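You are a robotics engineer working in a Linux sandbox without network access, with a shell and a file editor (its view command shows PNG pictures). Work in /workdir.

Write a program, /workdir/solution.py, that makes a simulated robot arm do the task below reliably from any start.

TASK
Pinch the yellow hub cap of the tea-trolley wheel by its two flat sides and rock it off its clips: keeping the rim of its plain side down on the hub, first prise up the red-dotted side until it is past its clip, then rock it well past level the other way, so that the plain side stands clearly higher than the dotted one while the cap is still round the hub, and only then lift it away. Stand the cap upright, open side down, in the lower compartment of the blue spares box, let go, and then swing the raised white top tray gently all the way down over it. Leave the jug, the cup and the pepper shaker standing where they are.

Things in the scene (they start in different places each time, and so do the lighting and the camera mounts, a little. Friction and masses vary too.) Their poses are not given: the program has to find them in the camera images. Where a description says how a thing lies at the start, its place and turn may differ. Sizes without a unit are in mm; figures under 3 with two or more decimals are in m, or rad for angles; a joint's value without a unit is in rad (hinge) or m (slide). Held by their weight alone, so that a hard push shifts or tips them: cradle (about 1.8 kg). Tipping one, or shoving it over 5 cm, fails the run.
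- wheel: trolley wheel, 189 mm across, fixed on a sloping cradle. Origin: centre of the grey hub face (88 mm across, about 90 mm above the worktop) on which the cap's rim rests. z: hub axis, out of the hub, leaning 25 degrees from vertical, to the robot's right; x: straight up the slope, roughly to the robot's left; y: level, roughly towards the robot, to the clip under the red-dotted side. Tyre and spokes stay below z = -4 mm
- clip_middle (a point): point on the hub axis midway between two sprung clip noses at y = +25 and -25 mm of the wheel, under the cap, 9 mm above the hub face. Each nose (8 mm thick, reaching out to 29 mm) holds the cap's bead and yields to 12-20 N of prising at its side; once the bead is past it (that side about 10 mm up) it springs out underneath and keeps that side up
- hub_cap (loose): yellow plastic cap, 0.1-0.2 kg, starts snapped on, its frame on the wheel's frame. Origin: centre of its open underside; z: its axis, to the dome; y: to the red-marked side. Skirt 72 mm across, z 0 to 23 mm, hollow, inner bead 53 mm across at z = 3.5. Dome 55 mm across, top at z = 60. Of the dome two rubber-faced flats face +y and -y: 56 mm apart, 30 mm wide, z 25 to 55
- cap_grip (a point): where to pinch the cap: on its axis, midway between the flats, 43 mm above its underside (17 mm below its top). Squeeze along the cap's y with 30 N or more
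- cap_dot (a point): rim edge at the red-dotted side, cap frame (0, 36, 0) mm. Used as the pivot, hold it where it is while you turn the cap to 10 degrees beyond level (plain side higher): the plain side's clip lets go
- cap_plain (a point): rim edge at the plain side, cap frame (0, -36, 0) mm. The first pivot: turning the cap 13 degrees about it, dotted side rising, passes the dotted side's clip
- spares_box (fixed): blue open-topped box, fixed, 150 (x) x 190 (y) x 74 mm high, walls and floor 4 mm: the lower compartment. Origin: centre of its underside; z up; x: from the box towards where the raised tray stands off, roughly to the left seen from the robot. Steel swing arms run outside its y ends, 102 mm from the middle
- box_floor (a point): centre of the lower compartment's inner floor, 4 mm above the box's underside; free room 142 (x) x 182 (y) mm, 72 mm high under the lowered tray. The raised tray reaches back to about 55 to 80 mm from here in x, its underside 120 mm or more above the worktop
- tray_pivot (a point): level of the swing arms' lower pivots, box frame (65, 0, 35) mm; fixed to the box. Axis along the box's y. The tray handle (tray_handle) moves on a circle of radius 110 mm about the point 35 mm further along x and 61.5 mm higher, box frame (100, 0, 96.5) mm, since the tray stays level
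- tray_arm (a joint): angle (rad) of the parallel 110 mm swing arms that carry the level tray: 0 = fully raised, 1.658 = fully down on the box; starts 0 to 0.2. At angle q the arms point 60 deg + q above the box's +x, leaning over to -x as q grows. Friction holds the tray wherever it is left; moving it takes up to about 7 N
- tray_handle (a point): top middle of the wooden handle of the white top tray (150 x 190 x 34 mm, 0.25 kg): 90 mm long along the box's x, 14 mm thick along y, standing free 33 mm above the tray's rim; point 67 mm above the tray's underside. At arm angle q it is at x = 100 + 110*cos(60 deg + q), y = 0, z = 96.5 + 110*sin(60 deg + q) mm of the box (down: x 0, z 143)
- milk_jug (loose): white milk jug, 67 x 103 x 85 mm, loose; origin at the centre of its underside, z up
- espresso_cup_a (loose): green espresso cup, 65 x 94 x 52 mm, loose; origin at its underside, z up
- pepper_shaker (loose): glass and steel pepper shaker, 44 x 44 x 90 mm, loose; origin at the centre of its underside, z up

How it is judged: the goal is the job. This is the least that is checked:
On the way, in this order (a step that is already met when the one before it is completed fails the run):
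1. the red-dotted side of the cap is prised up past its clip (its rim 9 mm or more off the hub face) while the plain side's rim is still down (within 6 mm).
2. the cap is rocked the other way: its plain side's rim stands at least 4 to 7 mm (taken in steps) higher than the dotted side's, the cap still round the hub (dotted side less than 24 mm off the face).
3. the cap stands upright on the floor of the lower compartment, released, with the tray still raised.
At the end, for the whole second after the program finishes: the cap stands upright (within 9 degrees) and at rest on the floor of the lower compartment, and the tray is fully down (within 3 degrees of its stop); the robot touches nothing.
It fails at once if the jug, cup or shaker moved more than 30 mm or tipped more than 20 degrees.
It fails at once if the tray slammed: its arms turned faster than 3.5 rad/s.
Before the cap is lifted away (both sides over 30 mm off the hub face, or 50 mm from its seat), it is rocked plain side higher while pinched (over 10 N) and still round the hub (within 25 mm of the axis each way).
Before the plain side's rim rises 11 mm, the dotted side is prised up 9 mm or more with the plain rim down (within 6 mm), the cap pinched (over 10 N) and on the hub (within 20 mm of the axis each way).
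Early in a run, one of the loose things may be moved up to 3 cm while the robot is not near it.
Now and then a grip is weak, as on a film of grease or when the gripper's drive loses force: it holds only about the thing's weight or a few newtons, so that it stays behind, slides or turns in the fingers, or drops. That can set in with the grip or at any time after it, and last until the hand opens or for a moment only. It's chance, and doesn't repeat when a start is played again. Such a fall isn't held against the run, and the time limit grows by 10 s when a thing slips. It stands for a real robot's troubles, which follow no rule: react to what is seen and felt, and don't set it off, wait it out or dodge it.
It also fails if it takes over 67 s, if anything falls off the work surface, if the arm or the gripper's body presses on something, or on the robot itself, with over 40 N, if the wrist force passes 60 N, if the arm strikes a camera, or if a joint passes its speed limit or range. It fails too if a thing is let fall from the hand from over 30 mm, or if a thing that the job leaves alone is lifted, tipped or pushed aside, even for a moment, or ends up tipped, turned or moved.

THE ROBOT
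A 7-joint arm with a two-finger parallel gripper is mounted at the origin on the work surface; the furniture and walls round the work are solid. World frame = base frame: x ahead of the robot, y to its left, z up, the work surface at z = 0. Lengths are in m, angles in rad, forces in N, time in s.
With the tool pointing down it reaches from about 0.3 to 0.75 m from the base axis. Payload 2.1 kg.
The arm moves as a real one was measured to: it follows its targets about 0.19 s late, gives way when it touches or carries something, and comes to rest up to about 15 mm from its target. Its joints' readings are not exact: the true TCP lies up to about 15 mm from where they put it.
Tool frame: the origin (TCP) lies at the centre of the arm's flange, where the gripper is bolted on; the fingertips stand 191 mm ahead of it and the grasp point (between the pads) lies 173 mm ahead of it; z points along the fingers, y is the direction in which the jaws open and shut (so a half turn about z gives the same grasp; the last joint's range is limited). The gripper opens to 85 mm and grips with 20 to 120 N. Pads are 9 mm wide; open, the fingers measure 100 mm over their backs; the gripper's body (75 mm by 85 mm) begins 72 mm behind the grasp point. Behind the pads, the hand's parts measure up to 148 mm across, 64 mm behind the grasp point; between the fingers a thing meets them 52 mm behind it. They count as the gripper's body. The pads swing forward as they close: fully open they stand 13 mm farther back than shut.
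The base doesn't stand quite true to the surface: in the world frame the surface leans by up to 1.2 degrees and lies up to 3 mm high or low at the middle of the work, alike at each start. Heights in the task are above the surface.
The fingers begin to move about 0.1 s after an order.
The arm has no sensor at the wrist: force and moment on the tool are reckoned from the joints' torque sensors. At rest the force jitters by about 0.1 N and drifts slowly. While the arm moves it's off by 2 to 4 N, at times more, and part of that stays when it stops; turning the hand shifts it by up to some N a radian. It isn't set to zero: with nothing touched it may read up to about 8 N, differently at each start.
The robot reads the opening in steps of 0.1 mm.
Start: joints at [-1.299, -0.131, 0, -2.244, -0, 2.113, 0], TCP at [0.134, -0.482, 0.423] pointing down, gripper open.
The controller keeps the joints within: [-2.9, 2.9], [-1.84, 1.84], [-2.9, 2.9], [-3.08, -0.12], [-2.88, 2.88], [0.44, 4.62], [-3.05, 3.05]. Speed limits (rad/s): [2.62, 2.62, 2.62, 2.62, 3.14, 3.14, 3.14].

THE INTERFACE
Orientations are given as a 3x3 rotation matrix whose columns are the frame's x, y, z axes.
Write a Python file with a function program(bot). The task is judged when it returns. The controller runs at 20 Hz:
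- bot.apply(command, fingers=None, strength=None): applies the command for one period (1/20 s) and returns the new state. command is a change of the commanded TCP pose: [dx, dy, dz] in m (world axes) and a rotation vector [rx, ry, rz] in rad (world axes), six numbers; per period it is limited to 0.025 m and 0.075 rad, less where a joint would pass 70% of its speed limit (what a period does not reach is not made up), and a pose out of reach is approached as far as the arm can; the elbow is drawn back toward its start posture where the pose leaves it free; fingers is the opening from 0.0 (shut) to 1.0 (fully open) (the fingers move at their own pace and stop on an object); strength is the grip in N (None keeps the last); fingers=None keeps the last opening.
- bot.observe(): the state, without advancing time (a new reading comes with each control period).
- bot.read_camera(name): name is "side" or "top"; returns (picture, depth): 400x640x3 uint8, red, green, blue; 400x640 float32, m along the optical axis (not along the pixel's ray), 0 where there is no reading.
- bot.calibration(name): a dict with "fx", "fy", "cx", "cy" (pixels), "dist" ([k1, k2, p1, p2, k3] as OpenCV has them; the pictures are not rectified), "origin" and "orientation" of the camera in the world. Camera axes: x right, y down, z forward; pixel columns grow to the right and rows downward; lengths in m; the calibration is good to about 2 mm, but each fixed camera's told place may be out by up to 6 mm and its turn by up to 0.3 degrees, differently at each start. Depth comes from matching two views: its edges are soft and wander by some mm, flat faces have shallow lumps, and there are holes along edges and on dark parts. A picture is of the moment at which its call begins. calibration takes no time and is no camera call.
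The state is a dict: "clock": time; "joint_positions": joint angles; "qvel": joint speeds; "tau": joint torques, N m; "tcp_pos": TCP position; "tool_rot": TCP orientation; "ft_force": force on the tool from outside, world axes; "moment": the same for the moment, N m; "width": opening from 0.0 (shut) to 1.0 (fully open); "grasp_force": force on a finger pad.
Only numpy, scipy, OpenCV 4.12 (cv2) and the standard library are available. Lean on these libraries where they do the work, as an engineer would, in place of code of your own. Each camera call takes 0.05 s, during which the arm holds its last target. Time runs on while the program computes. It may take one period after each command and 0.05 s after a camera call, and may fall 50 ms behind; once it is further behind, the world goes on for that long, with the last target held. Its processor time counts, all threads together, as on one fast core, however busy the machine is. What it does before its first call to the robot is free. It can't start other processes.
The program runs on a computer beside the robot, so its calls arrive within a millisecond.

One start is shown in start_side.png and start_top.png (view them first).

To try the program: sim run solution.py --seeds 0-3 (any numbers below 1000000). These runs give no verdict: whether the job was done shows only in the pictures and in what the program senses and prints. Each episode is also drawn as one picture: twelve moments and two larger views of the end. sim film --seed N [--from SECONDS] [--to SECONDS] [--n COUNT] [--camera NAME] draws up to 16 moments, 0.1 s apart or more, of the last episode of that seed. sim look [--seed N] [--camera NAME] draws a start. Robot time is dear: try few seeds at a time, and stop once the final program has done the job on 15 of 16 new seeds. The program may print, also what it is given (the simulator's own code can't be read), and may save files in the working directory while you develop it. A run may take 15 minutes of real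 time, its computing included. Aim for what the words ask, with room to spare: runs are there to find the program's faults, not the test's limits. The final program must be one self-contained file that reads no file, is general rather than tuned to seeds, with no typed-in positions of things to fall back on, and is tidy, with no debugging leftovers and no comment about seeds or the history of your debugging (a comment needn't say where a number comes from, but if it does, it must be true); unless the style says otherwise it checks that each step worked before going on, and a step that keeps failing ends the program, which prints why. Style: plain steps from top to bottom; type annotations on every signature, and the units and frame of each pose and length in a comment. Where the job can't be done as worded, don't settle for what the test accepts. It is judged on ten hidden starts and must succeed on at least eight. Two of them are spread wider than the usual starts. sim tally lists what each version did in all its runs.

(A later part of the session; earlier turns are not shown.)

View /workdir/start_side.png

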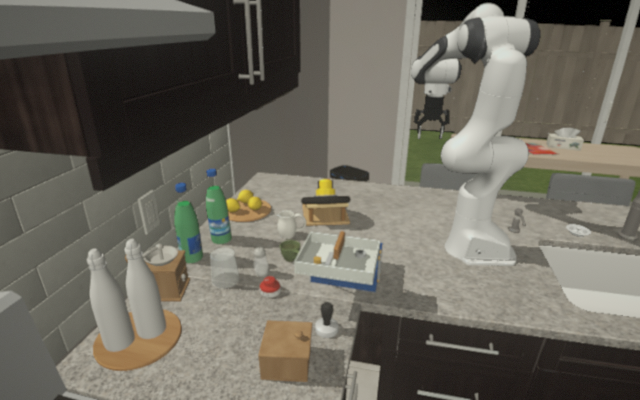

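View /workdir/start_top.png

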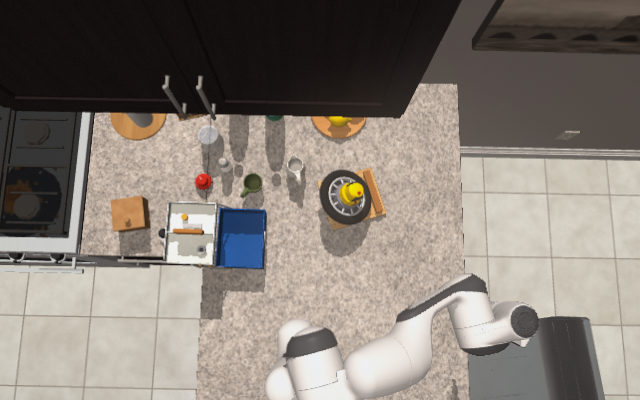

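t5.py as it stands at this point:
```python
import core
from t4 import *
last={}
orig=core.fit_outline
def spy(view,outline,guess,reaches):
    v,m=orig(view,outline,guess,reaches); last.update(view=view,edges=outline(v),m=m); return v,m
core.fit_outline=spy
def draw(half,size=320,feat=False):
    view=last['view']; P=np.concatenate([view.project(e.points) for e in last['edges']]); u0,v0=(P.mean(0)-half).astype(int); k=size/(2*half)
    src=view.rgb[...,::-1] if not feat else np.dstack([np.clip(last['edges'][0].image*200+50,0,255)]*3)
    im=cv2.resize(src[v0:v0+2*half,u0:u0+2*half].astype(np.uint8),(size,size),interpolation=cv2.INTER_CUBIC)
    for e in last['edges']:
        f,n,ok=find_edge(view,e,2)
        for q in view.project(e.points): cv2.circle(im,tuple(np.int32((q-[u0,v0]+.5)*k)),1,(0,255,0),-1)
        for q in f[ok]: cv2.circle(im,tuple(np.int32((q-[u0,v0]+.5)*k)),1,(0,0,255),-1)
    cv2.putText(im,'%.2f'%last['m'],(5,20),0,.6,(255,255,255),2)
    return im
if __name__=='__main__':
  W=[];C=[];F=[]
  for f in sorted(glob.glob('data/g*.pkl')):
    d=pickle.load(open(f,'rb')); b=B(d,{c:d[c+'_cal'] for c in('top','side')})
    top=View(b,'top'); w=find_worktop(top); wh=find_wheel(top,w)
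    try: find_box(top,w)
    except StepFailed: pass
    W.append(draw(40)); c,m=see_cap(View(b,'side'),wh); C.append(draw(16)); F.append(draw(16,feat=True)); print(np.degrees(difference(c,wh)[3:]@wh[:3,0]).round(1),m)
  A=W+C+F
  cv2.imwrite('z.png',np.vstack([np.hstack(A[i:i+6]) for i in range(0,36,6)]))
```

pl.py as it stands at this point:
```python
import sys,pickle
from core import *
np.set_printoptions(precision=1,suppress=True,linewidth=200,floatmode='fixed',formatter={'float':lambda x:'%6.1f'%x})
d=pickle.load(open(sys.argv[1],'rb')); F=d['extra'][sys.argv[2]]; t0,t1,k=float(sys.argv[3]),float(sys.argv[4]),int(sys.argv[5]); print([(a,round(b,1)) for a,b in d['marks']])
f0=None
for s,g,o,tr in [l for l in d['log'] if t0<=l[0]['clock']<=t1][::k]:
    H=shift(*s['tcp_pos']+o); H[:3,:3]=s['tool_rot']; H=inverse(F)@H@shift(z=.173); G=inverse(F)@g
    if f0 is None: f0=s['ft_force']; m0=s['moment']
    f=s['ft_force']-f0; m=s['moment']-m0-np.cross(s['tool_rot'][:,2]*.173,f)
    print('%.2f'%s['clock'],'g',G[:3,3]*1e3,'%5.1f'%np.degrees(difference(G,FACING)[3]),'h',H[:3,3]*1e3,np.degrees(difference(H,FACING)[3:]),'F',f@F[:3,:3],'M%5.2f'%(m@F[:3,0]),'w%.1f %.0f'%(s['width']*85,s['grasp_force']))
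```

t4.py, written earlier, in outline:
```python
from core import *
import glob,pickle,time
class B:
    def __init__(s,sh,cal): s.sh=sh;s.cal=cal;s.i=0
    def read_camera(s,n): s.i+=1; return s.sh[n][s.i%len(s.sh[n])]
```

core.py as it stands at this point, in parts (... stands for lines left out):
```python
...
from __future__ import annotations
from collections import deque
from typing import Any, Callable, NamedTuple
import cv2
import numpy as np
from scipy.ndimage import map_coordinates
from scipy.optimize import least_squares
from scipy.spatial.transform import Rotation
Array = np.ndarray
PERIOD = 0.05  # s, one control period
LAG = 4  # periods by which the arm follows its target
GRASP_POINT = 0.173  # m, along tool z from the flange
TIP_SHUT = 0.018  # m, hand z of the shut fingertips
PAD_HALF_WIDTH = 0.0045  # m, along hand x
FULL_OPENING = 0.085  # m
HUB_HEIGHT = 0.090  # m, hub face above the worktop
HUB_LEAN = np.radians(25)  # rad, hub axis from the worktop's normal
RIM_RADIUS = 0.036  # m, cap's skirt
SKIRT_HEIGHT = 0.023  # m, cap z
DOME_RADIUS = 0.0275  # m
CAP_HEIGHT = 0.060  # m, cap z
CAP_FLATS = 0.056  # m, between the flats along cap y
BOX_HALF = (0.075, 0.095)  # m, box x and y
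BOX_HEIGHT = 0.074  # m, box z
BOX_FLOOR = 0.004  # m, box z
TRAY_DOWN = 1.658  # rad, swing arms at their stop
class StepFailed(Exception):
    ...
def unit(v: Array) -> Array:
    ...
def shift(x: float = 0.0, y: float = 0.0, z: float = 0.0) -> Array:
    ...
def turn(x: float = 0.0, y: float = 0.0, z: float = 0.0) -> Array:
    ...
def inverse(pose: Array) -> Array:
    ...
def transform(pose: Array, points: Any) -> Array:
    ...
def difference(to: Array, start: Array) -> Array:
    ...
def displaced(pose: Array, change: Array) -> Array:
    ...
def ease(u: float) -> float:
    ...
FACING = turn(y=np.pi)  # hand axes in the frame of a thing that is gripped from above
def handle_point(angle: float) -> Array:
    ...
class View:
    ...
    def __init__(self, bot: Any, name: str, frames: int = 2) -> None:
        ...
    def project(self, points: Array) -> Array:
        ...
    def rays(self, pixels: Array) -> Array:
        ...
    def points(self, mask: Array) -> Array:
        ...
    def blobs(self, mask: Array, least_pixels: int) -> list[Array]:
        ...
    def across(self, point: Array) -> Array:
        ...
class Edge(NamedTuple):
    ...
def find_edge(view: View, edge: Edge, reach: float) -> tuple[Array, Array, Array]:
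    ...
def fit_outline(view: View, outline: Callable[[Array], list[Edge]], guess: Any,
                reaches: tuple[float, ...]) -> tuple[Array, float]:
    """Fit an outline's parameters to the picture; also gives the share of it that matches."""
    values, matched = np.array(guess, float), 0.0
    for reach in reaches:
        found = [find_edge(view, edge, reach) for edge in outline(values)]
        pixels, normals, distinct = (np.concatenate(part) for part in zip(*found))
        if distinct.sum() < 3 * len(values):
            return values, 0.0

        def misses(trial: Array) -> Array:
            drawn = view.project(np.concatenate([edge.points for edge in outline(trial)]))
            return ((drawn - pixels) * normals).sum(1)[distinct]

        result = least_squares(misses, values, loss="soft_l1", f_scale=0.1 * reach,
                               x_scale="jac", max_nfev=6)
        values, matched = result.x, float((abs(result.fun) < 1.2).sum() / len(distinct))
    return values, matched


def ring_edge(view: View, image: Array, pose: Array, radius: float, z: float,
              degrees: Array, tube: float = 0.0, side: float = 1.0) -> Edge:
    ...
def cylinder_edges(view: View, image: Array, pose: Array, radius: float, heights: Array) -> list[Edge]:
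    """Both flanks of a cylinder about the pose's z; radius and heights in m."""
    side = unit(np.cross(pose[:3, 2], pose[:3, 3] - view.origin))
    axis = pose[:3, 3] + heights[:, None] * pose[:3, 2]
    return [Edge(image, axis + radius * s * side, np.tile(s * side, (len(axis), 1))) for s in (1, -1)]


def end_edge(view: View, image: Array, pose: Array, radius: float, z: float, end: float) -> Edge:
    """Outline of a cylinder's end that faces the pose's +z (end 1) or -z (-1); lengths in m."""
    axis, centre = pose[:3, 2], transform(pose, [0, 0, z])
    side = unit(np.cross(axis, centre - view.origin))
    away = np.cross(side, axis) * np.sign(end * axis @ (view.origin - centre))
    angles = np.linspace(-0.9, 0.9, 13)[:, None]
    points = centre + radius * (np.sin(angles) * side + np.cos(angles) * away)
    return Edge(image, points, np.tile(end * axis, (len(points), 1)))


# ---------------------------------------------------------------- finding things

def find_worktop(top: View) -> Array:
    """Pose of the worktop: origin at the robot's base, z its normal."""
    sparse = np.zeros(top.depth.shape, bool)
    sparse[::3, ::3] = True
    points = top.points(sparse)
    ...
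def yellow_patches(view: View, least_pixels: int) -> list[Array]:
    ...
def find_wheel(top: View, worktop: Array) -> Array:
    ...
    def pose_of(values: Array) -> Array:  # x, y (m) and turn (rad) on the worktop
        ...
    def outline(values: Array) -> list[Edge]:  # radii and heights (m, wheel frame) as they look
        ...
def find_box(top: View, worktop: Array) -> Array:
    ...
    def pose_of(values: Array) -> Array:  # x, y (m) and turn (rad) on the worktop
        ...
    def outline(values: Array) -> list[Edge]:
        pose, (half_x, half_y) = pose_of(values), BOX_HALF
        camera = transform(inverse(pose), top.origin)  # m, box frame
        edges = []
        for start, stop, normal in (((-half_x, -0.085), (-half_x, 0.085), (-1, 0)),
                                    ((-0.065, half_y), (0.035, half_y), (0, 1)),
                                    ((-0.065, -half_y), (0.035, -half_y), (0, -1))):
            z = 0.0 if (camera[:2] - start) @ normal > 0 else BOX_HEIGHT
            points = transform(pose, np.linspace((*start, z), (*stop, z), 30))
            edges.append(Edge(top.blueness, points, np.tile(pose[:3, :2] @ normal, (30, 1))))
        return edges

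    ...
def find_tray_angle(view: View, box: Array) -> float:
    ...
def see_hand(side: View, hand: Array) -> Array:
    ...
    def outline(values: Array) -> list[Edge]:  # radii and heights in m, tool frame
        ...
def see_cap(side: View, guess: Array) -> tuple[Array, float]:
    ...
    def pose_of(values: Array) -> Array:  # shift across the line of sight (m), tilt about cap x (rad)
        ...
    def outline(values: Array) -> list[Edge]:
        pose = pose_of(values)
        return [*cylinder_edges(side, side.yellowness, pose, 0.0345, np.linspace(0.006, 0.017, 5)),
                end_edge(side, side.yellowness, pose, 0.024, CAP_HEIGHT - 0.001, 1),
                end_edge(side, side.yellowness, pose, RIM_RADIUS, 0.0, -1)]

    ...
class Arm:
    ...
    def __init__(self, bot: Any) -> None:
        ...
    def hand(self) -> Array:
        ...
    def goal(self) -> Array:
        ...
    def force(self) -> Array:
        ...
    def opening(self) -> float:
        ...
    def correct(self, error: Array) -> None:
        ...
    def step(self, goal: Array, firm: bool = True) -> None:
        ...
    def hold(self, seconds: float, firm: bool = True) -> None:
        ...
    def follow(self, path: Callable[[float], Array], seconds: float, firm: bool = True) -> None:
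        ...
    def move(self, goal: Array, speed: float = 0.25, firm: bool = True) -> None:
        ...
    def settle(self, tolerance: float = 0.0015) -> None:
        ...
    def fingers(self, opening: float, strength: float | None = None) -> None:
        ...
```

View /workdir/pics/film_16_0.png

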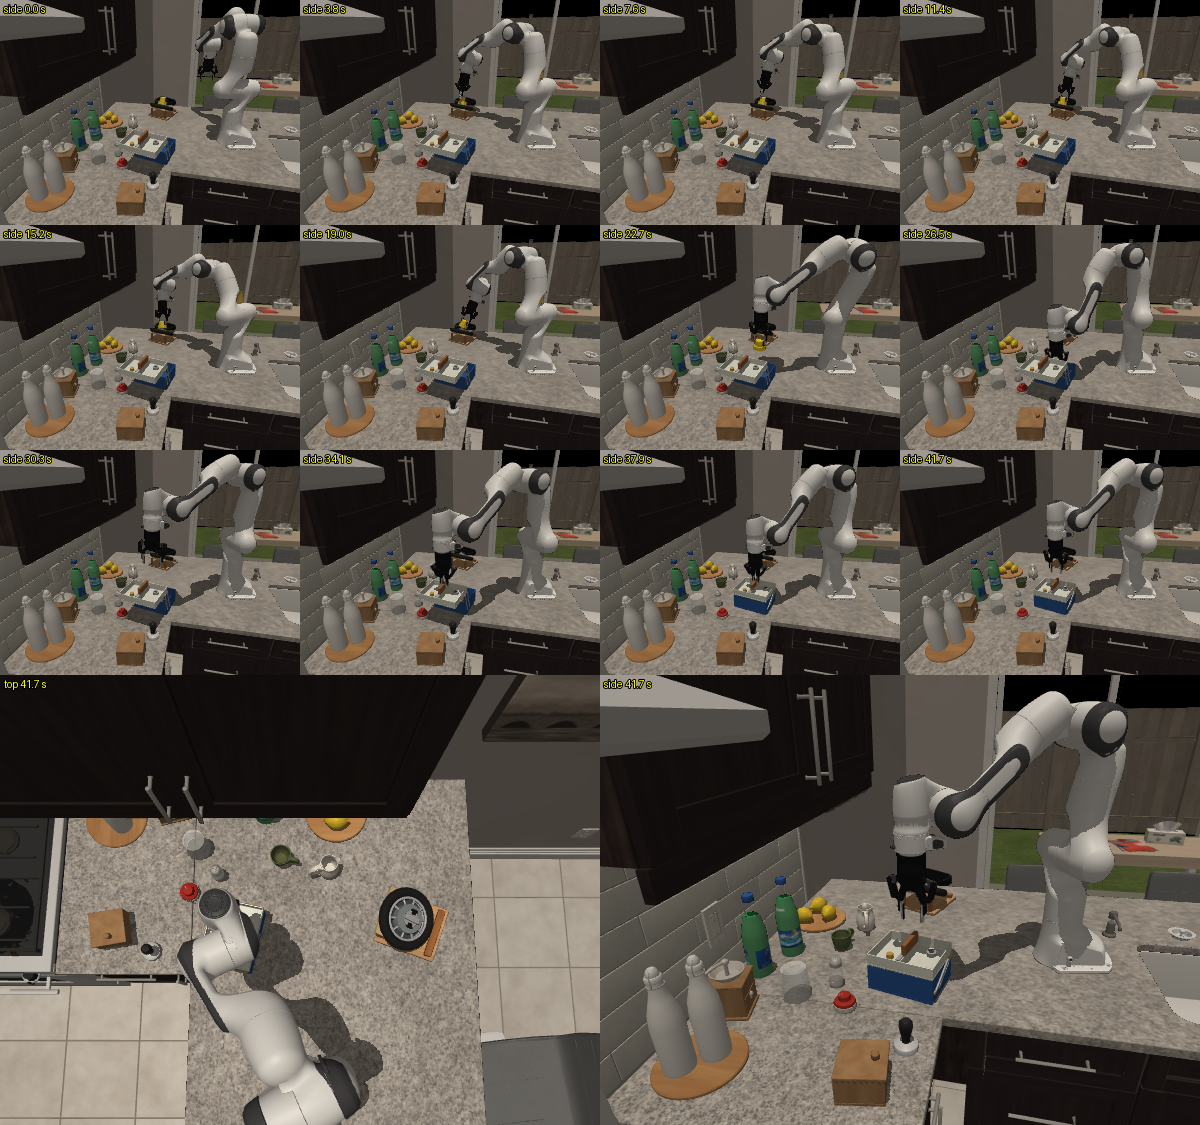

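```bash
cd /workdir; cat > t6.py <<'E'
import sys
from t5 import *
d=pickle.load(open(sys.argv[1],'rb')); W=[]
for n,t,r in d['pics']:
    if n!='side': continue
    s,g,o,tr=min(d['log'],key=lambda l:abs(l[0]['clock']-t))
    v=View(B({n:[r]},d['cal']),n,1); H=shift(*s['tcp_pos']+o); H[:3,:3]=s['tool_rot']; H=H@shift(z=.173)
    u0,v0=(v.project(H[:3,3])[0]-[24,28]).astype(int)
    im=cv2.resize(v.rgb[v0:v0+48,u0:u0+48,::-1].astype(np.uint8),None,fx=10,fy=10,interpolation=cv2.INTER_CUBIC)
    last.clear(); see_cap(v,H@FACING@shift(z=-.044))
    for e in last.get('edges',[]):
        f,nn,ok=find_edge(v,e,2)
        for q in v.project(e.points): cv2.circle(im,tuple(np.int32((q-[u0,v0]+.5)*10)),1,(0,255,0),-1)
        for q in f[ok]: cv2.circle(im,tuple(np.int32((q-[u0,v0]+.5)*10)),1,(0,0,255),-1)
    cv2.putText(im,'%.1f'%t,(5,20),0,.6,(255,255,255),2); W.append(im)
W+= [W[0]*0]*(-len(W)%4)
cv2.imwrite('z.png',np.vstack([np.hstack(W[i:i+4]) for i in range(0,len(W),4)]))
E
python3 t6.py data/r_174879.pkl;  python3 pl.py data/r_174879.pkl box 24 40 4
```

View /workdir/z.png

```text
[('touch', 4.4), ('back', 6.7), ('down', 8.3), ('grip', 10.8), ('rock1', 11.8), ('rock2', 15.1), ('lift', 19.1), ('carry', 20.3), ('floor', 26.6), ('release', 28.0), ('handle', 32.9), ('swing', 33.7), ('off', 38.7)]
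24.04 g [  -7.7    1.9  194.0]  -0.0 h [  -7.9    3.5  193.8] [   0.6    0.2   -0.1] F [   0.0    0.0    0.0] M 0.00 w52.6 84
24.34 g [  -7.7    1.9  182.1]  -0.0 h [  -7.9    3.5  193.9] [   0.6    0.3   -0.1] F [  -0.6   -0.7    0.5] M-0.00 w52.6 84
24.54 g [  -7.7    1.9  153.4]  -0.0 h [  -6.5    1.0  187.0] [   0.4    0.3   -0.1] F [   1.5    0.8    2.3] M-0.03 w52.6 84
24.74 g [  -7.7    1.9  118.2]  -0.0 h [  -6.3   -0.7  160.6] [   0.2    0.4   -0.1] F [   0.7    1.8    2.0] M-0.05 w52.6 84
24.94 g [  -7.7    1.9   86.9]  -0.0 h [  -7.5   -0.2  124.4] [   0.3    0.5   -0.1] F [   1.1   -0.3    1.3] M-0.05 w52.6 84
25.14 g [  -7.7    1.9   69.8]  -0.0 h [  -7.9    0.3   92.4] [   0.6    0.6   -0.2] F [   1.1   -0.5    0.7] M-0.04 w52.6 84
25.34 g [  -7.7    1.9   69.0]  -0.0 h [  -7.3    0.7   73.4] [   0.9    0.5   -0.2] F [   1.4    0.4    0.4] M-0.06 w52.6 84
25.54 g [  -7.7    1.9   69.0]  -0.0 h [  -5.6   -0.1   69.0] [   0.7    0.3   -0.1] F [   0.7   -0.2    2.2] M-0.09 w52.6 84
25.74 g [  -7.7    1.9   69.0]  -0.0 h [  -4.6   -0.4   68.4] [   0.3    0.1   -0.1] F [   0.8   -0.5    2.9] M-0.09 w52.6 84
25.94 g [  -7.7    1.9   69.0]  -0.0 h [  -5.4    0.3   66.8] [   0.1    0.1   -0.0] F [   0.6   -0.5    3.0] M-0.09 w52.6 84
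26.14 g [  -7.7    1.9   69.0]  -0.0 h [  -6.5    0.8   65.7] [   0.1    0.2   -0.0] F [   0.6   -0.9    3.2] M-0.10 w52.6 84
26.34 g [  -7.7    1.9   69.0]  -0.0 h [  -7.0    0.8   65.4] [   0.0    0.2   -0.1] F [   0.5   -0.5    2.7] M-0.08 w52.6 84
26.54 g [  -7.7    1.9   69.0]  -0.0 h [  -7.3    0.5   66.1] [  -0.1    0.3   -0.0] F [   0.2   -0.1    2.5] M-0.06 w52.6 84
26.74 g [  -7.7    1.9   66.0]  -0.0 h [  -7.7    0.5   67.5] [  -0.3    0.3   -0.0] F [  -0.2   -0.0    1.7] M-0.02 w52.6 84
26.94 g [  -7.7    1.9   62.0]  -0.0 h [  -8.7    1.1   66.7] [  -0.3    0.4   -0.0] F [  -0.1   -0.1    1.5] M-0.02 w52.6 84
27.14 g [  -7.7    1.9   58.0]  -0.0 h [ -10.2    1.8   65.2] [  -0.4    0.3   -0.1] F [   0.2   -0.6    1.2] M 0.02 w52.6 84
27.34 g [  -7.7    1.9   54.0]  -0.0 h [ -11.4    2.3   63.8] [  -0.5    0.3   -0.1] F [   1.0   -1.1    0.8] M 0.06 w52.6 84
27.54 g [  -7.7    1.9   50.0]  -0.0 h [ -12.1    2.6   61.3] [  -0.5    0.3   -0.2] F [   1.2   -0.9    2.1] M-0.01 w52.6 84
27.74 g [  -7.7    1.9   46.0]  -0.0 h [ -12.7    2.8   57.2] [  -0.4    0.3   -0.2] F [   0.7   -0.2    1.1] M 0.01 w52.6 84
27.94 g [  -7.7    1.9   42.0]  -0.0 h [ -13.2    3.0   52.9] [  -0.3    0.4   -0.3] F [   0.8    0.9    1.7] M-0.01 w52.6 84
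28.14 g [  -7.7    1.9   41.0]  -0.0 h [ -13.0    2.4   51.9] [  -0.3    0.2   -0.2] F [   0.9    0.9    3.2] M-0.02 w58.6 0
28.34 g [  -7.7    1.9   41.0]  -0.0 h [ -13.0    2.6   50.0] [  -0.2    0.1   -0.2] F [   0.7    0.4    3.1] M-0.04 w84.8 0
28.54 g [  -7.7    1.9   41.0]  -0.0 h [ -13.2    2.8   49.5] [  -0.1    0.1   -0.1] F [   0.7   -0.2    3.0] M 0.01 w85.0 0
28.74 g [  -7.7    1.9   46.1]  -0.0 h [ -13.2    2.9   49.4] [  -0.1    0.0   -0.0] F [   1.0   -0.2    3.0] M-0.03 w85.0 0
28.94 g [  -7.8    1.6   81.0]  -0.0 h [ -11.7    2.4   50.6] [  -0.1   -0.1   -0.0] F [   0.5   -0.2    2.6] M-0.05 w85.0 0
29.14 g [  -7.8    1.1  135.6]  -0.0 h [  -9.1   -1.7   72.8] [  -0.1   -0.1   -0.1] F [  -0.4   -0.3    0.7] M 0.04 w85.0 0
29.34 g [  -7.9    0.6  194.2]  -0.0 h [  -7.4   -7.4  127.8] [  -0.3    0.1   -0.2] F [   1.5    0.1    2.4] M 0.01 w85.0 0
29.54 g [  -8.0    0.2  240.9]  -0.0 h [  -7.6   -8.7  192.3] [  -0.8    0.1   -0.3] F [   2.2    1.7    2.4] M 0.05 w85.0 0
29.74 g [  -8.0    0.0  260.0]   0.0 h [  -9.3   -6.8  241.9] [  -1.3   -0.0   -0.3] F [   2.2   -1.0    3.3] M 0.08 w85.0 0
29.94 g [  17.6    0.0  260.0]   0.0 h [  -8.8   -4.8  261.8] [  -1.5   -0.3   -0.2] F [   0.3    0.4    2.9] M 0.08 w85.0 0
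30.14 g [  72.3    0.0  260.0]   0.0 h [  12.0   -0.7  265.3] [  -1.5   -0.8    0.9] F [  -0.0   -1.4    4.3] M-0.01 w85.0 0
30.34 g [ 122.9    0.0  260.0]   0.0 h [  63.6    3.8  268.1] [  -1.7   -1.3    1.3] F [   0.7   -1.1    2.0] M 0.09 w85.0 0
30.54 g [ 138.1    0.0  260.0]  -0.0 h [ 116.1    7.7  266.5] [  -1.0   -1.8    1.4] F [   1.5    0.5    3.2] M 0.00 w85.0 0
30.74 g [ 138.1    0.0  250.6]  -0.0 h [ 135.8    4.9  260.8] [  -0.2   -1.7    1.2] F [   2.0    0.9    3.9] M-0.07 w64.1 0
30.94 g [ 138.1    0.0  229.3]  -0.0 h [ 136.6    2.9  251.0] [   0.6   -1.2    0.6] F [   0.1    0.9    4.5] M-0.13 w50.0 0
31.14 g [ 138.1    0.0  206.7]  -0.0 h [ 137.2    2.8  234.3] [   1.5   -0.5    0.3] F [   0.8   -1.0    4.7] M-0.15 w50.0 0
31.34 g [ 138.1    0.0  193.4]  -0.0 h [ 139.4    1.7  212.3] [   1.8   -0.4    0.2] F [   0.4   -0.5    3.0] M-0.13 w50.0 0
31.54 g [ 138.1    0.0  192.7]  -0.0 h [ 139.6    1.1  196.6] [   1.7   -0.2    0.1] F [   1.0    0.1    2.9] M-0.12 w50.0 0
31.74 g [ 138.1    0.0  192.7]  -0.0 h [ 139.9    0.0  193.1] [   0.9   -0.1    0.1] F [   0.7    0.3    3.7] M-0.10 w50.0 0
31.94 g [ 138.1    0.0  192.7]  -0.0 h [ 140.5   -0.7  192.0] [   0.3    0.0    0.0] F [   0.8   -0.5    3.4] M-0.07 w50.0 0
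32.14 g [ 138.1    0.0  192.7]  -0.0 h [ 140.1   -1.1  190.9] [   0.1    0.1   -0.0] F [   0.7   -0.5    3.7] M-0.09 w50.0 0
32.34 g [ 138.1    0.0  192.7]  -0.0 h [ 139.6   -1.5  190.2] [   0.0    0.1   -0.0] F [   1.1   -0.1    3.7] M-0.05 w50.0 0
32.54 g [ 138.1    0.0  192.7]  -0.0 h [ 139.3   -1.6  190.3] [  -0.0    0.1   -0.1] F [   1.1   -0.2    3.4] M-0.06 w50.0 0
32.74 g [ 138.1    0.0  192.7]  -0.0 h [ 139.0   -1.4  191.2] [  -0.1    0.1   -0.1] F [   1.2   -0.2    3.8] M-0.06 w50.0 0
32.94 g [ 138.1    0.0  192.7]  -0.0 h [ 138.4   -0.9  192.4] [  -0.2    0.1   -0.0] F [   0.5    0.9    3.9] M-0.07 w50.0 0
33.14 g [ 138.1    0.0  192.7]  -0.0 h [ 137.9   -0.6  193.0] [  -0.2    0.1   -0.0] F [   1.0    0.6    4.0] M-0.07 w29.2 0
33.34 g [ 138.1    0.0  192.7]  -0.0 h [ 137.7   -1.2  193.3] [  -0.4    0.1   -0.0] F [   1.5   -0.6    3.0] M-0.43 w12.1 51
33.54 g [ 138.1    0.0  192.7]  -0.0 h [ 137.7   -1.2  193.3] [  -0.4    0.1   -0.0] F [   1.9    0.3    3.7] M-0.27 w12.1 51
33.74 g [ 138.1    0.0  192.7]  -0.0 h [ 137.7   -1.2  193.3] [  -0.4    0.1   -0.0] F [   1.8    0.4    3.8] M-0.27 w12.1 51
33.94 g [ 137.1    0.0  193.0]   0.0 h [ 137.7   -1.3  193.2] [  -0.4    0.1   -0.0] F [   2.1    0.6    4.0] M-0.22 w12.1 51
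34.14 g [ 134.4    0.0  194.0]   0.0 h [ 137.7   -1.3  193.3] [  -0.4    0.1   -0.0] F [   2.7    1.1    3.5] M-0.15 w12.1 51
34.34 g [ 130.0    0.0  195.3]   0.0 h [ 137.6   -1.3  193.3] [  -0.5    0.1   -0.0] F [   4.8    1.0    2.2] M-0.12 w12.1 50
34.54 g [ 124.1    0.0  196.8]   0.0 h [ 136.6   -1.4  193.6] [  -0.5    0.1   -0.1] F [   5.8    2.0    2.8] M-0.07 w12.1 50
34.74 g [ 116.8    0.0  198.2]   0.0 h [ 132.3   -1.4  195.0] [  -0.5    0.1   -0.3] F [   6.6    2.0    3.3] M-0.02 w12.1 50
34.94 g [ 108.2    0.0  199.2]   0.0 h [ 125.6   -1.4  196.8] [  -0.4    0.1   -0.2] F [   5.8    1.3    1.6] M 0.00 w12.1 51
35.14 g [  98.7    0.0  199.5]   0.0 h [ 117.4   -1.5  198.5] [  -0.3    0.0   -0.2] F [   6.0    1.5    0.6] M-0.02 w12.1 51
35.34 g [  88.4    0.0  198.9]   0.0 h [ 107.9   -1.4  199.6] [  -0.2    0.1   -0.1] F [   5.1    2.2    2.2] M-0.18 w12.1 51
35.54 g [  77.6    0.0  197.2]   0.0 h [  97.0   -1.5  199.9] [  -0.1    0.2   -0.0] F [   3.6    2.4    2.3] M-0.35 w12.1 51
35.74 g [  66.6    0.0  194.3]   0.0 h [  84.8   -1.5  198.9] [   0.2    0.4    0.0] F [   4.2    3.1    2.8] M-0.48 w12.1 51
35.94 g [  55.8    0.0  190.2]   0.0 h [  73.2   -1.5  196.7] [   0.2    0.3    0.0] F [   3.4    3.1    4.3] M-0.52 w12.1 51
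36.14 g [  45.4    0.0  185.0]   0.0 h [  61.2   -1.5  193.0] [   0.2    0.3    0.0] F [   4.4    1.8    4.8] M-0.51 w12.1 51
36.34 g [  35.7    0.0  178.8]   0.0 h [  49.6   -1.5  187.9] [   0.1    0.2    0.0] F [   3.4    2.4    3.2] M-0.41 w12.1 51
36.54 g [  27.0    0.0  171.8]   0.0 h [  38.8   -1.5  181.7] [   0.1    0.1   -0.0] F [   3.2    1.9    4.2] M-0.50 w12.1 51
36.74 g [  19.4    0.0  164.3]   0.0 h [  29.2   -1.4  174.5] [   0.1    0.1   -0.0] F [   2.4    2.8    3.0] M-0.44 w12.1 51
36.94 g [  12.9    0.0  156.7]   0.0 h [  20.8   -1.4  166.8] [   0.1    0.1   -0.0] F [   3.4    0.9    4.4] M-0.50 w12.1 51
37.14 g [   7.7    0.0  149.3]   0.0 h [  14.1   -1.4  159.3] [  -0.0   -0.0   -0.0] F [   2.6   -0.0    3.8] M-0.53 w12.1 51
37.34 g [   3.5    0.0  142.4]   0.0 h [   9.5   -1.3  153.2] [  -0.2   -0.2   -0.0] F [   2.7   -1.6    2.1] M-0.45 w12.1 51
37.54 g [   0.5    0.0  136.3]   0.0 h [   6.3   -1.2  148.5] [  -0.4   -0.5   -0.0] F [   4.2   -2.8    2.2] M-0.42 w12.1 50
37.74 g [  -1.7    0.0  131.4]   0.0 h [   3.3   -1.2  143.5] [  -0.3   -0.4    0.0] F [   3.0   -1.4    3.3] M-0.54 w12.1 50
37.94 g [  -3.1    0.0  127.9]   0.0 h [   1.0   -1.3  139.0] [  -0.2   -0.2    0.0] F [   4.2   -0.7    2.5] M-0.56 w12.1 51
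38.14 g [  -3.8    0.0  126.1]   0.0 h [  -0.5   -1.3  135.9] [  -0.1   -0.1    0.0] F [   3.4    0.6    7.0] M-0.45 w12.1 51
38.34 g [  -3.8    0.0  125.8]   0.0 h [  -0.5   -1.4  135.9] [  -0.1   -0.1    0.0] F [   2.4    0.7    6.3] M-0.34 w12.1 51
38.54 g [  -3.8    0.0  125.8]   0.0 h [  -0.5   -1.4  135.9] [  -0.1   -0.1    0.0] F [   2.6    0.7    6.3] M-0.32 w12.1 51
38.74 g [  -3.8    0.0  125.8]   0.0 h [  -0.5   -1.4  135.9] [  -0.1   -0.1    0.0] F [   2.7    1.0    6.3] M-0.34 w12.1 51
38.94 g [  -3.8    0.0  125.8]   0.0 h [  -2.5   -1.0  134.3] [   0.1   -0.0   -0.1] F [   2.4   -1.6    2.2] M-0.00 w25.5 0
39.14 g [  -3.8    0.0  125.8]   0.0 h [  -8.0   -1.3  131.4] [   0.4    0.2   -0.3] F [   3.3    0.5    3.1] M-0.04 w49.9 0
39.34 g [  -3.8    0.0  125.8]   0.0 h [  -8.2   -1.3  131.3] [   0.4    0.3   -0.2] F [   3.3    0.6    2.9] M-0.03 w50.0 0
39.54 g [  -3.6   -0.1  140.4]   0.0 h [  -7.8   -0.7  131.2] [   0.4    0.3   -0.1] F [   3.0    0.3    3.2] M-0.04 w50.0 0
39.74 g [  -3.0   -0.4  181.8]   0.0 h [  -6.2   -0.9  136.9] [   0.3    0.1    0.0] F [   1.9   -0.1    1.4] M-0.06 w50.0 0
39.94 g [  -2.7   -0.6  205.8]   0.0 h [  -3.7   -3.0  171.3] [   0.3   -0.0    0.1] F [   1.2   -1.1    0.8] M 0.09 w50.0 0
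```

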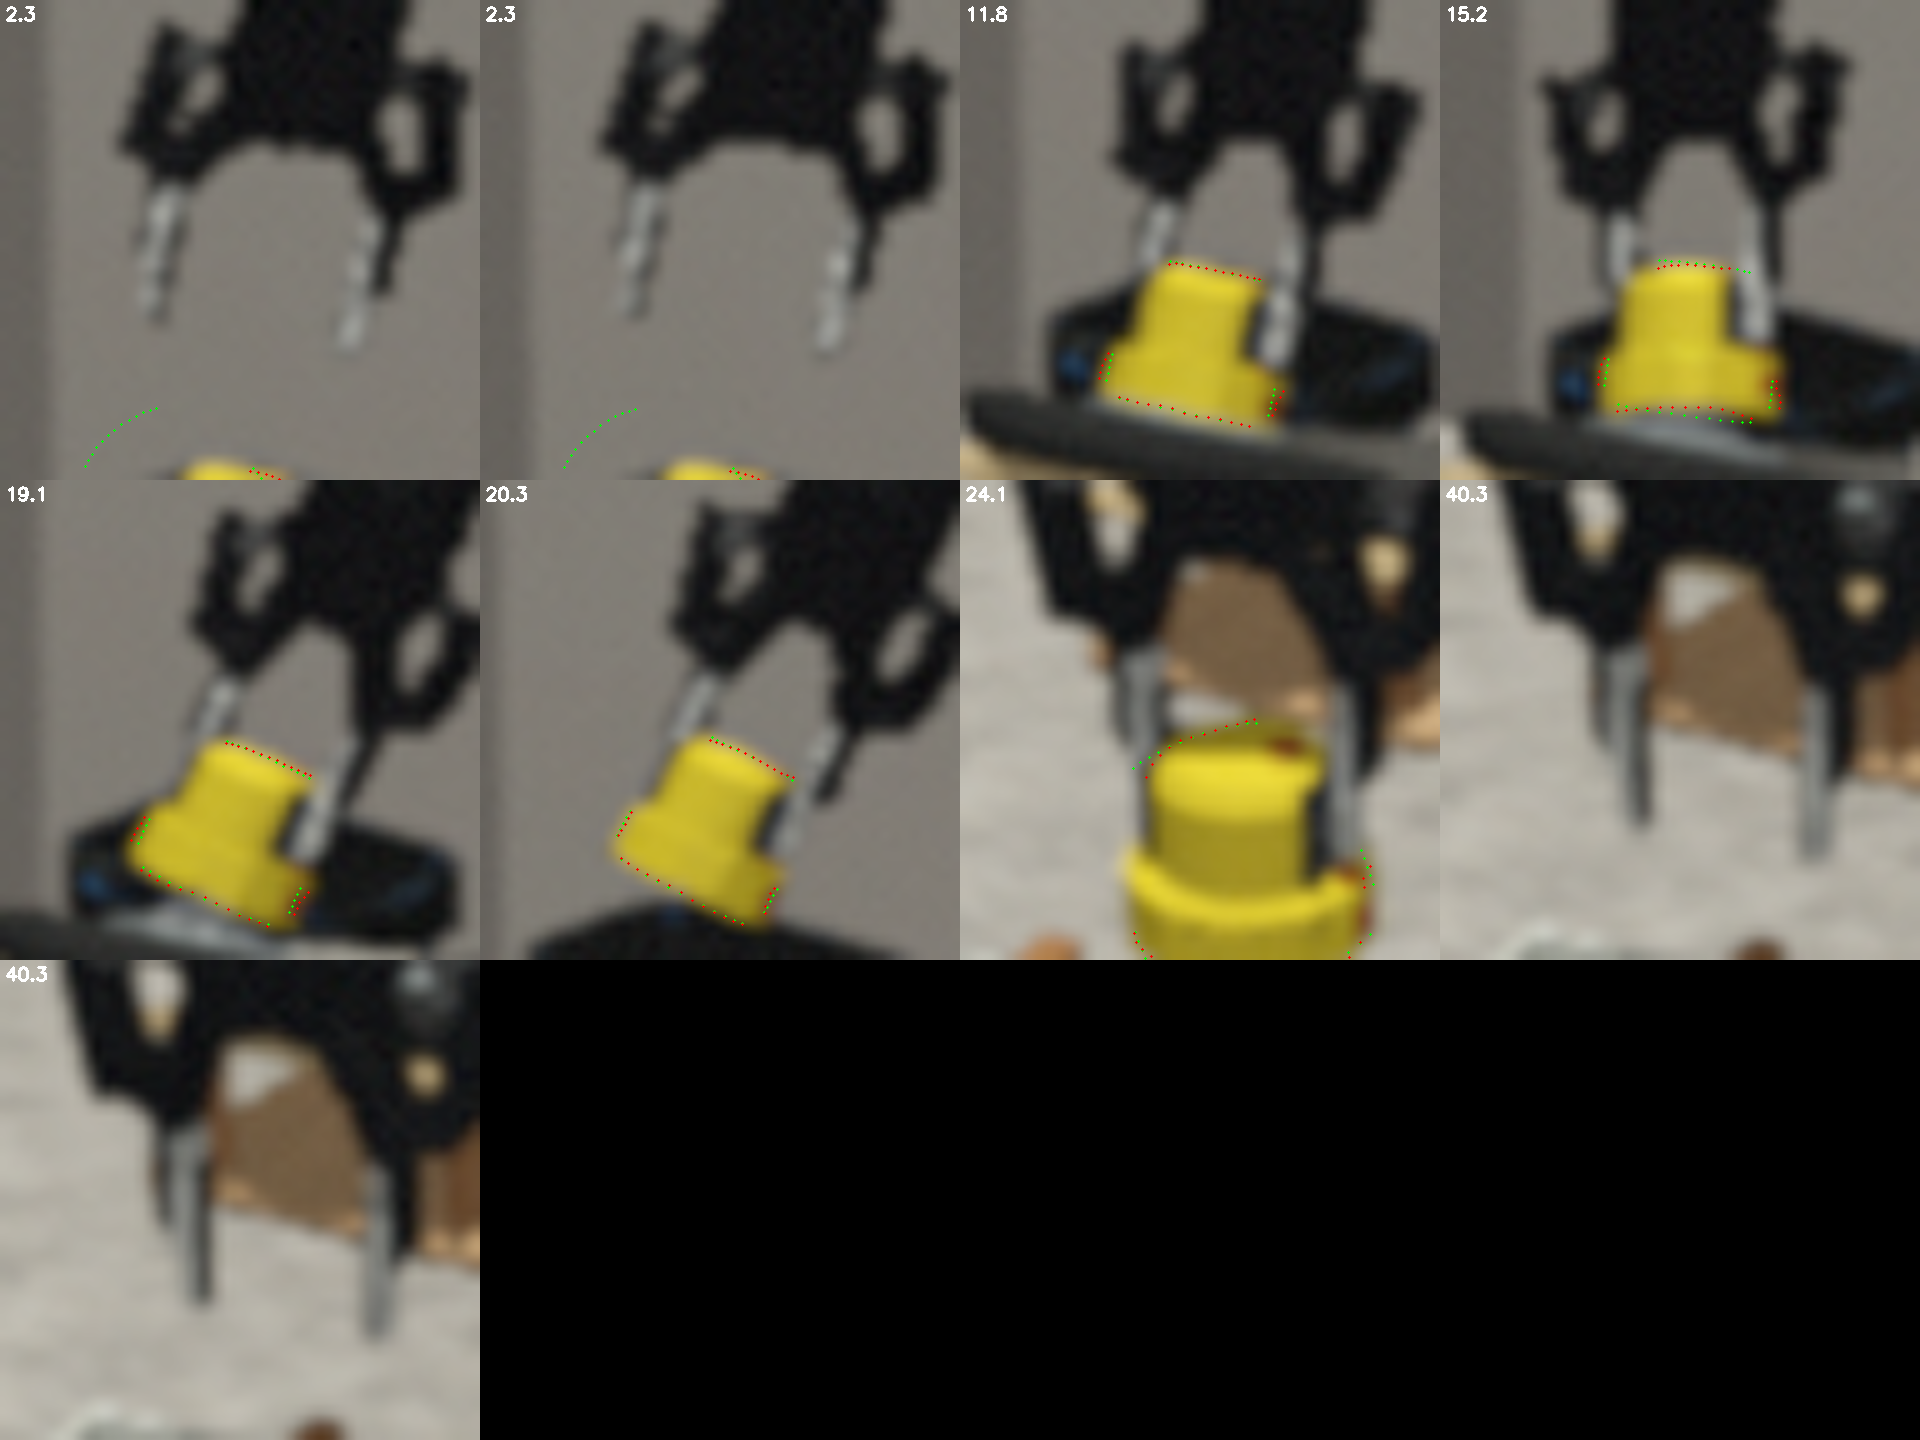

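```bash
cd /workdir; python3 - <<'E'
s=open('core.py').read()
a=s.index("def end_edge"); b=s.index("# ---------------------------------------------------------------- finding")
s=s[:a]+'''def end_edge(view: View, image: Array, pose: Array, radius: float, z: float, end: float,
             hollow: bool = False) -> Edge:
    """Outline of a cylinder's end that faces the pose's +z (end 1) or -z (-1); lengths in m."""
    axis, centre = pose[:3, 2], transform(pose, [0, 0, z])
    side = unit(np.cross(axis, centre - view.origin))
    far_half = end * axis @ (view.origin - centre) > 0 and not hollow
    angles = np.linspace(-0.9, 0.9, 13)[:, None]
    bulge = np.cross(side, axis) * (1 if far_half else -1)
    points = centre + radius * (np.sin(angles) * side + np.cos(angles) * bulge)
    return Edge(image, points, np.tile(end * axis, (len(points), 1)))


def line_edge(image: Array, pose: Array, start: Any, stop: Any, outward: Any, count: int) -> Edge:
    """A straight edge; its ends (m) and outward direction are in the pose's frame."""
    points = transform(pose, np.linspace(start, stop, count))
    return Edge(image, points, np.tile(pose[:3, :3] @ outward, (count, 1)))


'''+s[b:]
s=s.replace('''            points = transform(pose, np.linspace((*start, z), (*stop, z), 30))
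            edges.append(Edge(top.blueness, points, np.tile(pose[:3, :2] @ normal, (30, 1))))
''','''            edges.append(line_edge(top.blueness, pose, (*start, z), (*stop, z), (*normal, 0), 30))
''')
s=s.replace('''        return [*cylinder_edges(side, side.yellowness, pose, 0.0345, np.linspace(0.006, 0.017, 5)),
''','''        beside_flats = [line_edge(side.yellowness, pose, (0.015, y, 0.031), (0.015, y, 0.049), (0, y, 0), 8)
                        for y in (0.023, -0.023)]
        return [*beside_flats,
                *cylinder_edges(side, side.yellowness, pose, 0.0345, np.linspace(0.006, 0.017, 5)),
''').replace("RIM_RADIUS, 0.0, -1)]","RIM_RADIUS, 0.0, -1, hollow=True)]").replace("(0, y, 0), 8","(0, np.sign(y), 0), 8").replace('loss="soft_l1", f_scale=0.1 * reach','loss="soft_l1", f_scale=0.25 * reach')
open('core.py','w').write(s)
s=open('t6.py').read()
s=s.replace("last.clear(); see_cap(v,H@FACING@shift(z=-.044))","last.clear(); G=H@FACING@shift(z=-.044); c,m=see_cap(v,G); print(round(t,1),(inverse(G)@c)[:3,3]*1e3,np.degrees(difference(inverse(G)@c,np.eye(4))[3]).round(1),m)")
open('t6.py','w').write(s)
E
python3 t4.py | head -12; python3 t6.py data/r_174879.pkl
```

View /workdir/z.png

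```text
[ 0.4701 -0.1736  0.0925] [0.4317 0.1288 0.0062] 81.2 0.1 [ 0.0007 -0.001  -0.0085] -2.7 1.0 0.16
[ 0.3965 -0.2275  0.088 ] [0.4553 0.1806 0.0033] 79.1 0.03 [-0.0002  0.0004 -0.0095] 1.1 1.0 0.14
[ 0.442  -0.2429  0.0884] [0.4581 0.0707 0.0024] 84.0 0.04 [0.0004 0.0022 0.0085] 0.8 1.0 0.13
[ 0.5021 -0.0547  0.0832] [ 0.4656  0.1848 -0.0033] 91.1 0.075 [-0.0002  0.0005  0.0118] 0.5 1.0 0.13
[ 0.4691 -0.3114  0.0875] [0.426  0.2171 0.0032] 77.3 0.175 [-0.0019  0.0034 -0.007 ] -1.2 1.0 0.14
[ 0.5326 -0.0968  0.096 ] [0.394  0.1765 0.0073] 90.7 0.115 [ 0.0002 -0.0012 -0.0008] -0.8 1.0 0.13
[ 0.4279 -0.174   0.0884] [0.4817 0.0459 0.0014] 89.1 0.09 [ 0.0038 -0.0087 -0.0024] -2.7 1.0 0.14
[ 0.4318 -0.2159  0.0922] [0.478  0.0947 0.0057] 99.0 -0.01 [-0.0006  0.0025 -0.0021] -0.5 1.0 0.13
[ 0.4736 -0.2701  0.092 ] [0.4466 0.0799 0.0058] 83.2 0.105 [ 0.0012 -0.0043 -0.0023] -2.2 1.0 0.15
[ 0.489  -0.1494  0.0871] [ 0.4234  0.0778 -0.0012] 84.6 0.04 [-0.0004  0.0009  0.0051] -2.1 1.0 0.13
[ 0.4412 -0.1121  0.0896] [0.4122 0.1144 0.0029] 85.9 0.125 [ 0.0007 -0.0015 -0.0035] -1.6 1.0 0.12
[ 0.4376 -0.2368  0.0866] [ 0.421   0.0043 -0.0015] 90.5 0.135 [ 0.0094 -0.0196  0.0023] -2.2 1.0 0.13
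2.3 [  1.3765  -7.3259 -46.6474] -64.7 0.0
2.3 [  1.4644  -7.5143 -46.9143] -64.9 0.0
11.8 [-1.2222  2.2147 -6.9782] -0.8 1.0
15.2 [-1.5649  0.2346 -9.7837] -1.8 0.9807692307692307
19.1 [-1.2599  3.8996 -8.2816] -1.6 1.0
20.3 [-0.7848  2.534  -8.235 ] -3.3 1.0
24.1 [-1.5607 11.8751 -6.4373] 2.9 0.7884615384615384
40.3 [-0.  0. -0.] -0.0 0.0
40.3 [-0.  0. -0.] -0.0 0.0
```

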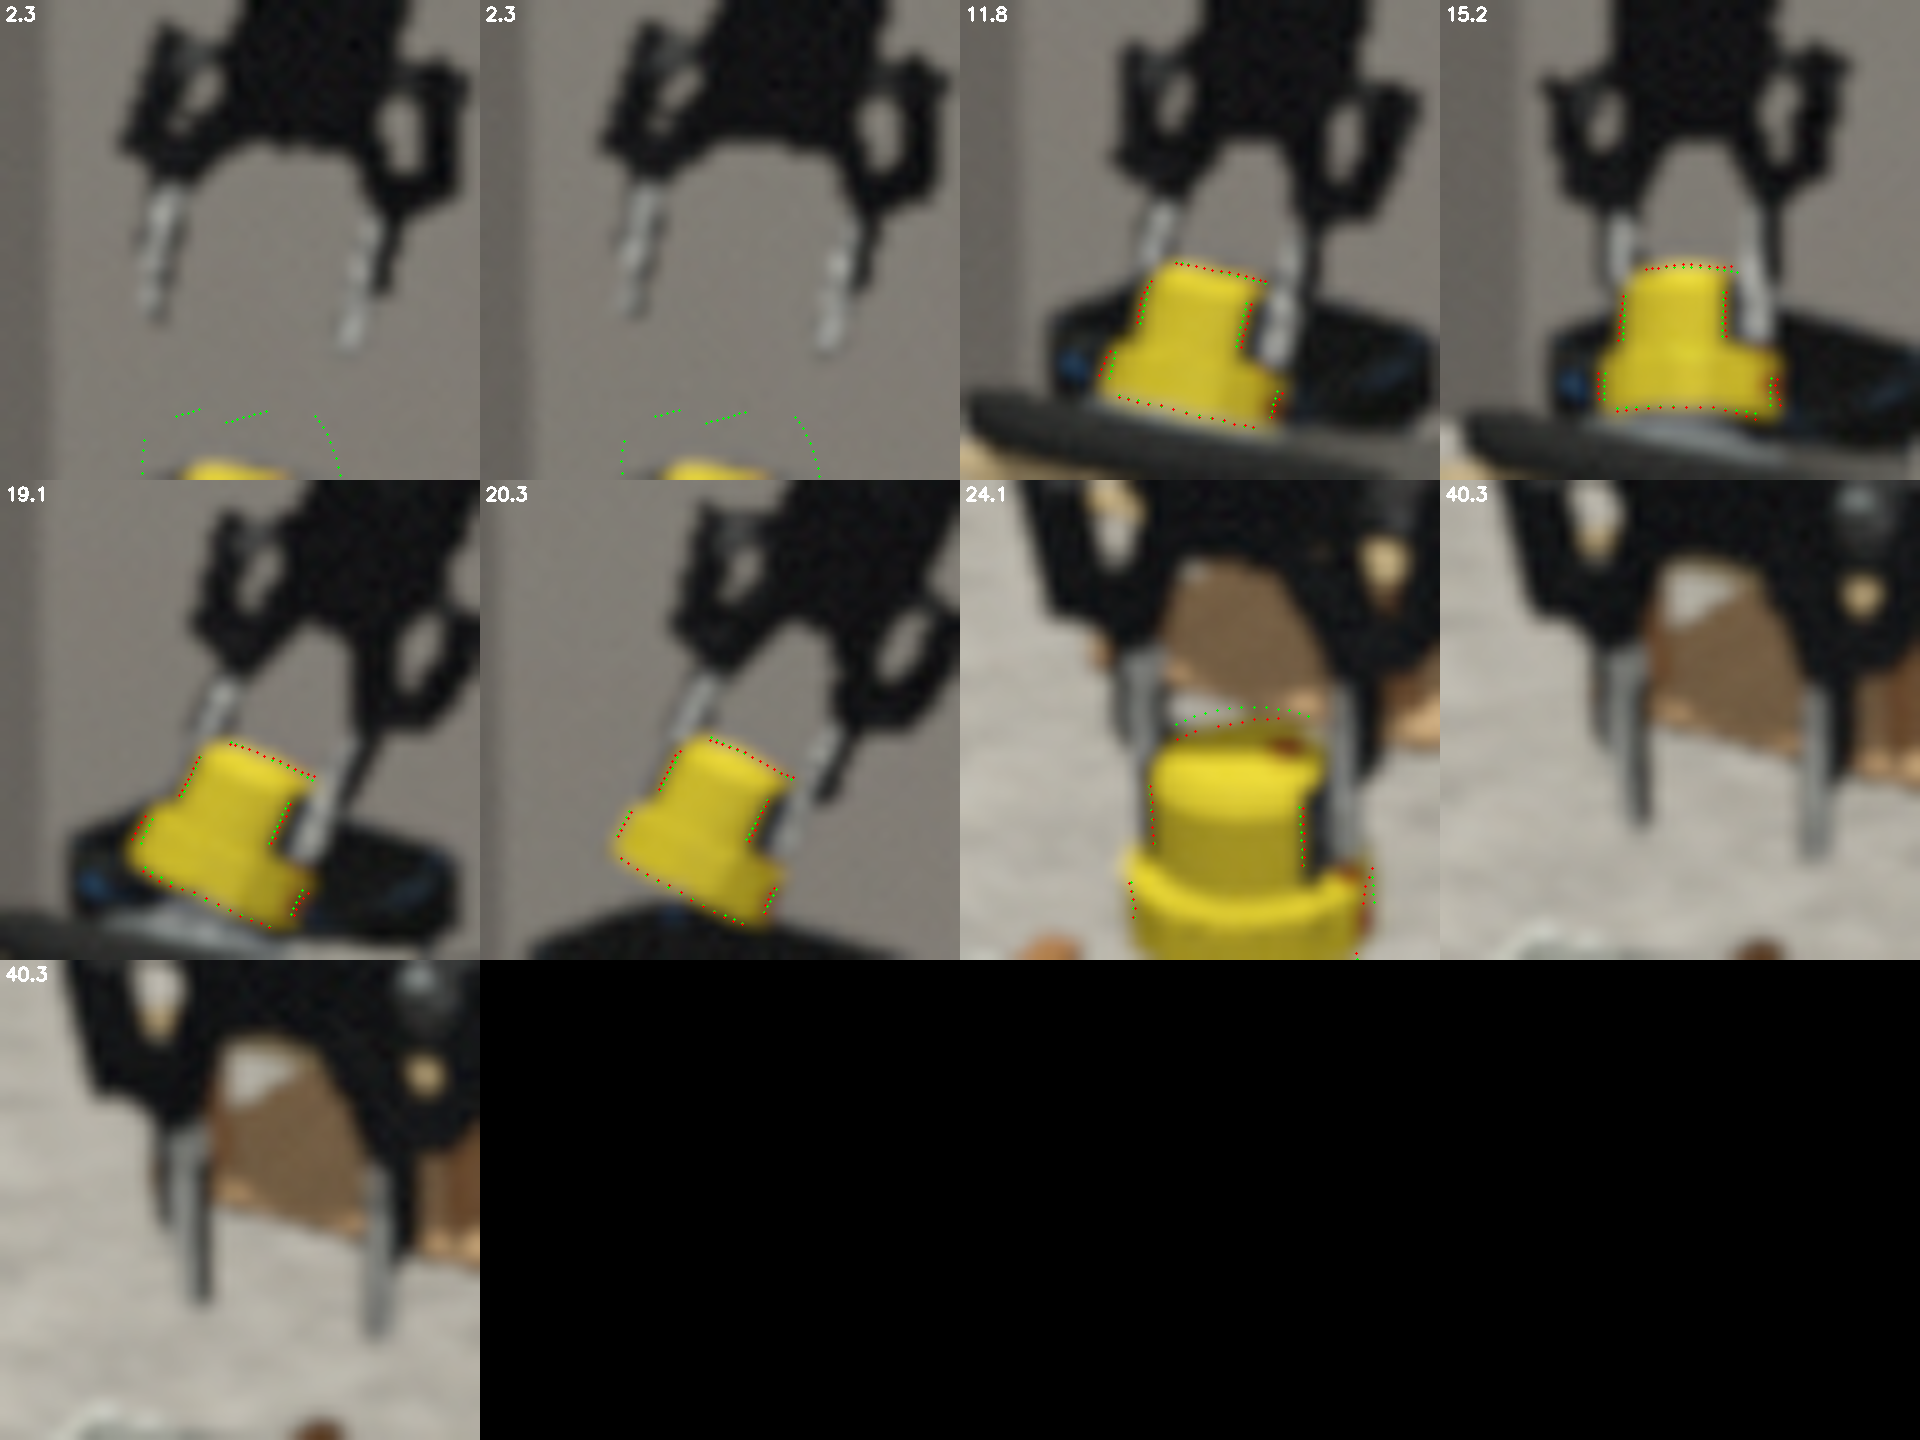

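```bash
cd /workdir; cat > t7.py <<'E'
from t4 import *
for f in sorted(glob.glob('data/g*.pkl'))[:3]:
    d=pickle.load(open(f,'rb')); b=B(d,{c:d[c+'_cal'] for c in('top','side')})
    P=np.vstack([View(b,c).points(np.ones((400,640),bool)) for c in('top','side')])
    for y0 in np.arange(-.6,.6,.15):
        row=[]
        for z0 in np.arange(.12,.9,.1):
            m=(P[:,0]>.53)&(P[:,1]>y0)&(P[:,1]<y0+.15)&(P[:,2]>z0)&(P[:,2]<z0+.1)
            row.append(np.sort(P[m,0])[5] if m.sum()>10 else 9)
        print(round(y0,2),np.round(row,2))
    print()
E
python3 t7.py
```

```text
-0.6 [0.95 0.92 0.91 0.91 0.91 9.   9.   9.  ]
-0.45 [0.91 0.88 0.81 0.76 0.68 9.   9.   9.  ]
-0.3 [0.75 0.72 0.68 0.64 0.63 0.63 0.63 0.62]
-0.15 [0.77 0.73 0.69 0.64 0.63 0.64 0.63 0.64]
0.0 [0.75 0.71 0.68 0.64 0.63 0.63 0.63 0.63]
0.15 [0.53 0.72 0.67 0.64 0.6  0.6  0.6  0.63]
0.3 [0.53 0.92 0.69 0.64 0.61 0.6  0.62 0.63]
0.45 [0.75 0.78 0.77 0.64 0.63 0.56 0.62 0.63]

-0.6 [0.95 0.93 0.92 0.92 0.91 0.91 9.   9.  ]
-0.45 [0.91 0.89 0.85 0.77 0.77 0.68 9.   9.  ]
-0.3 [0.77 0.71 0.67 0.63 0.63 0.63 0.63 0.63]
-0.15 [0.93 0.92 9.   0.63 0.63 0.64 0.64 0.64]
0.0 [0.75 0.72 0.69 0.64 0.63 0.63 0.64 0.64]
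0.15 [0.53 0.85 0.7  0.64 0.6  0.6  0.6  0.63]
0.3 [0.53 0.72 0.68 0.63 0.6  0.6  0.6  0.63]
0.45 [0.75 0.72 0.68 0.64 0.63 0.56 0.63 0.64]

-0.6 [0.94 0.91 0.91 0.91 9.   9.   9.   9.  ]
-0.45 [0.8  0.83 0.8  0.75 0.76 9.   9.   9.  ]
-0.3 [0.93 0.91 0.71 0.63 0.62 0.62 0.62 0.62]
-0.15 [0.75 0.72 0.69 0.63 0.62 0.63 0.63 0.63]
0.0 [0.53 0.72 0.69 0.63 0.62 0.62 0.63 0.63]
0.15 [0.53 0.71 0.67 0.63 0.6  0.6  0.6  0.62]
0.3 [0.76 0.91 0.69 0.63 0.61 0.6  0.62 0.62]
0.45 [0.74 0.72 0.69 0.64 0.62 0.56 0.6  0.63]
```

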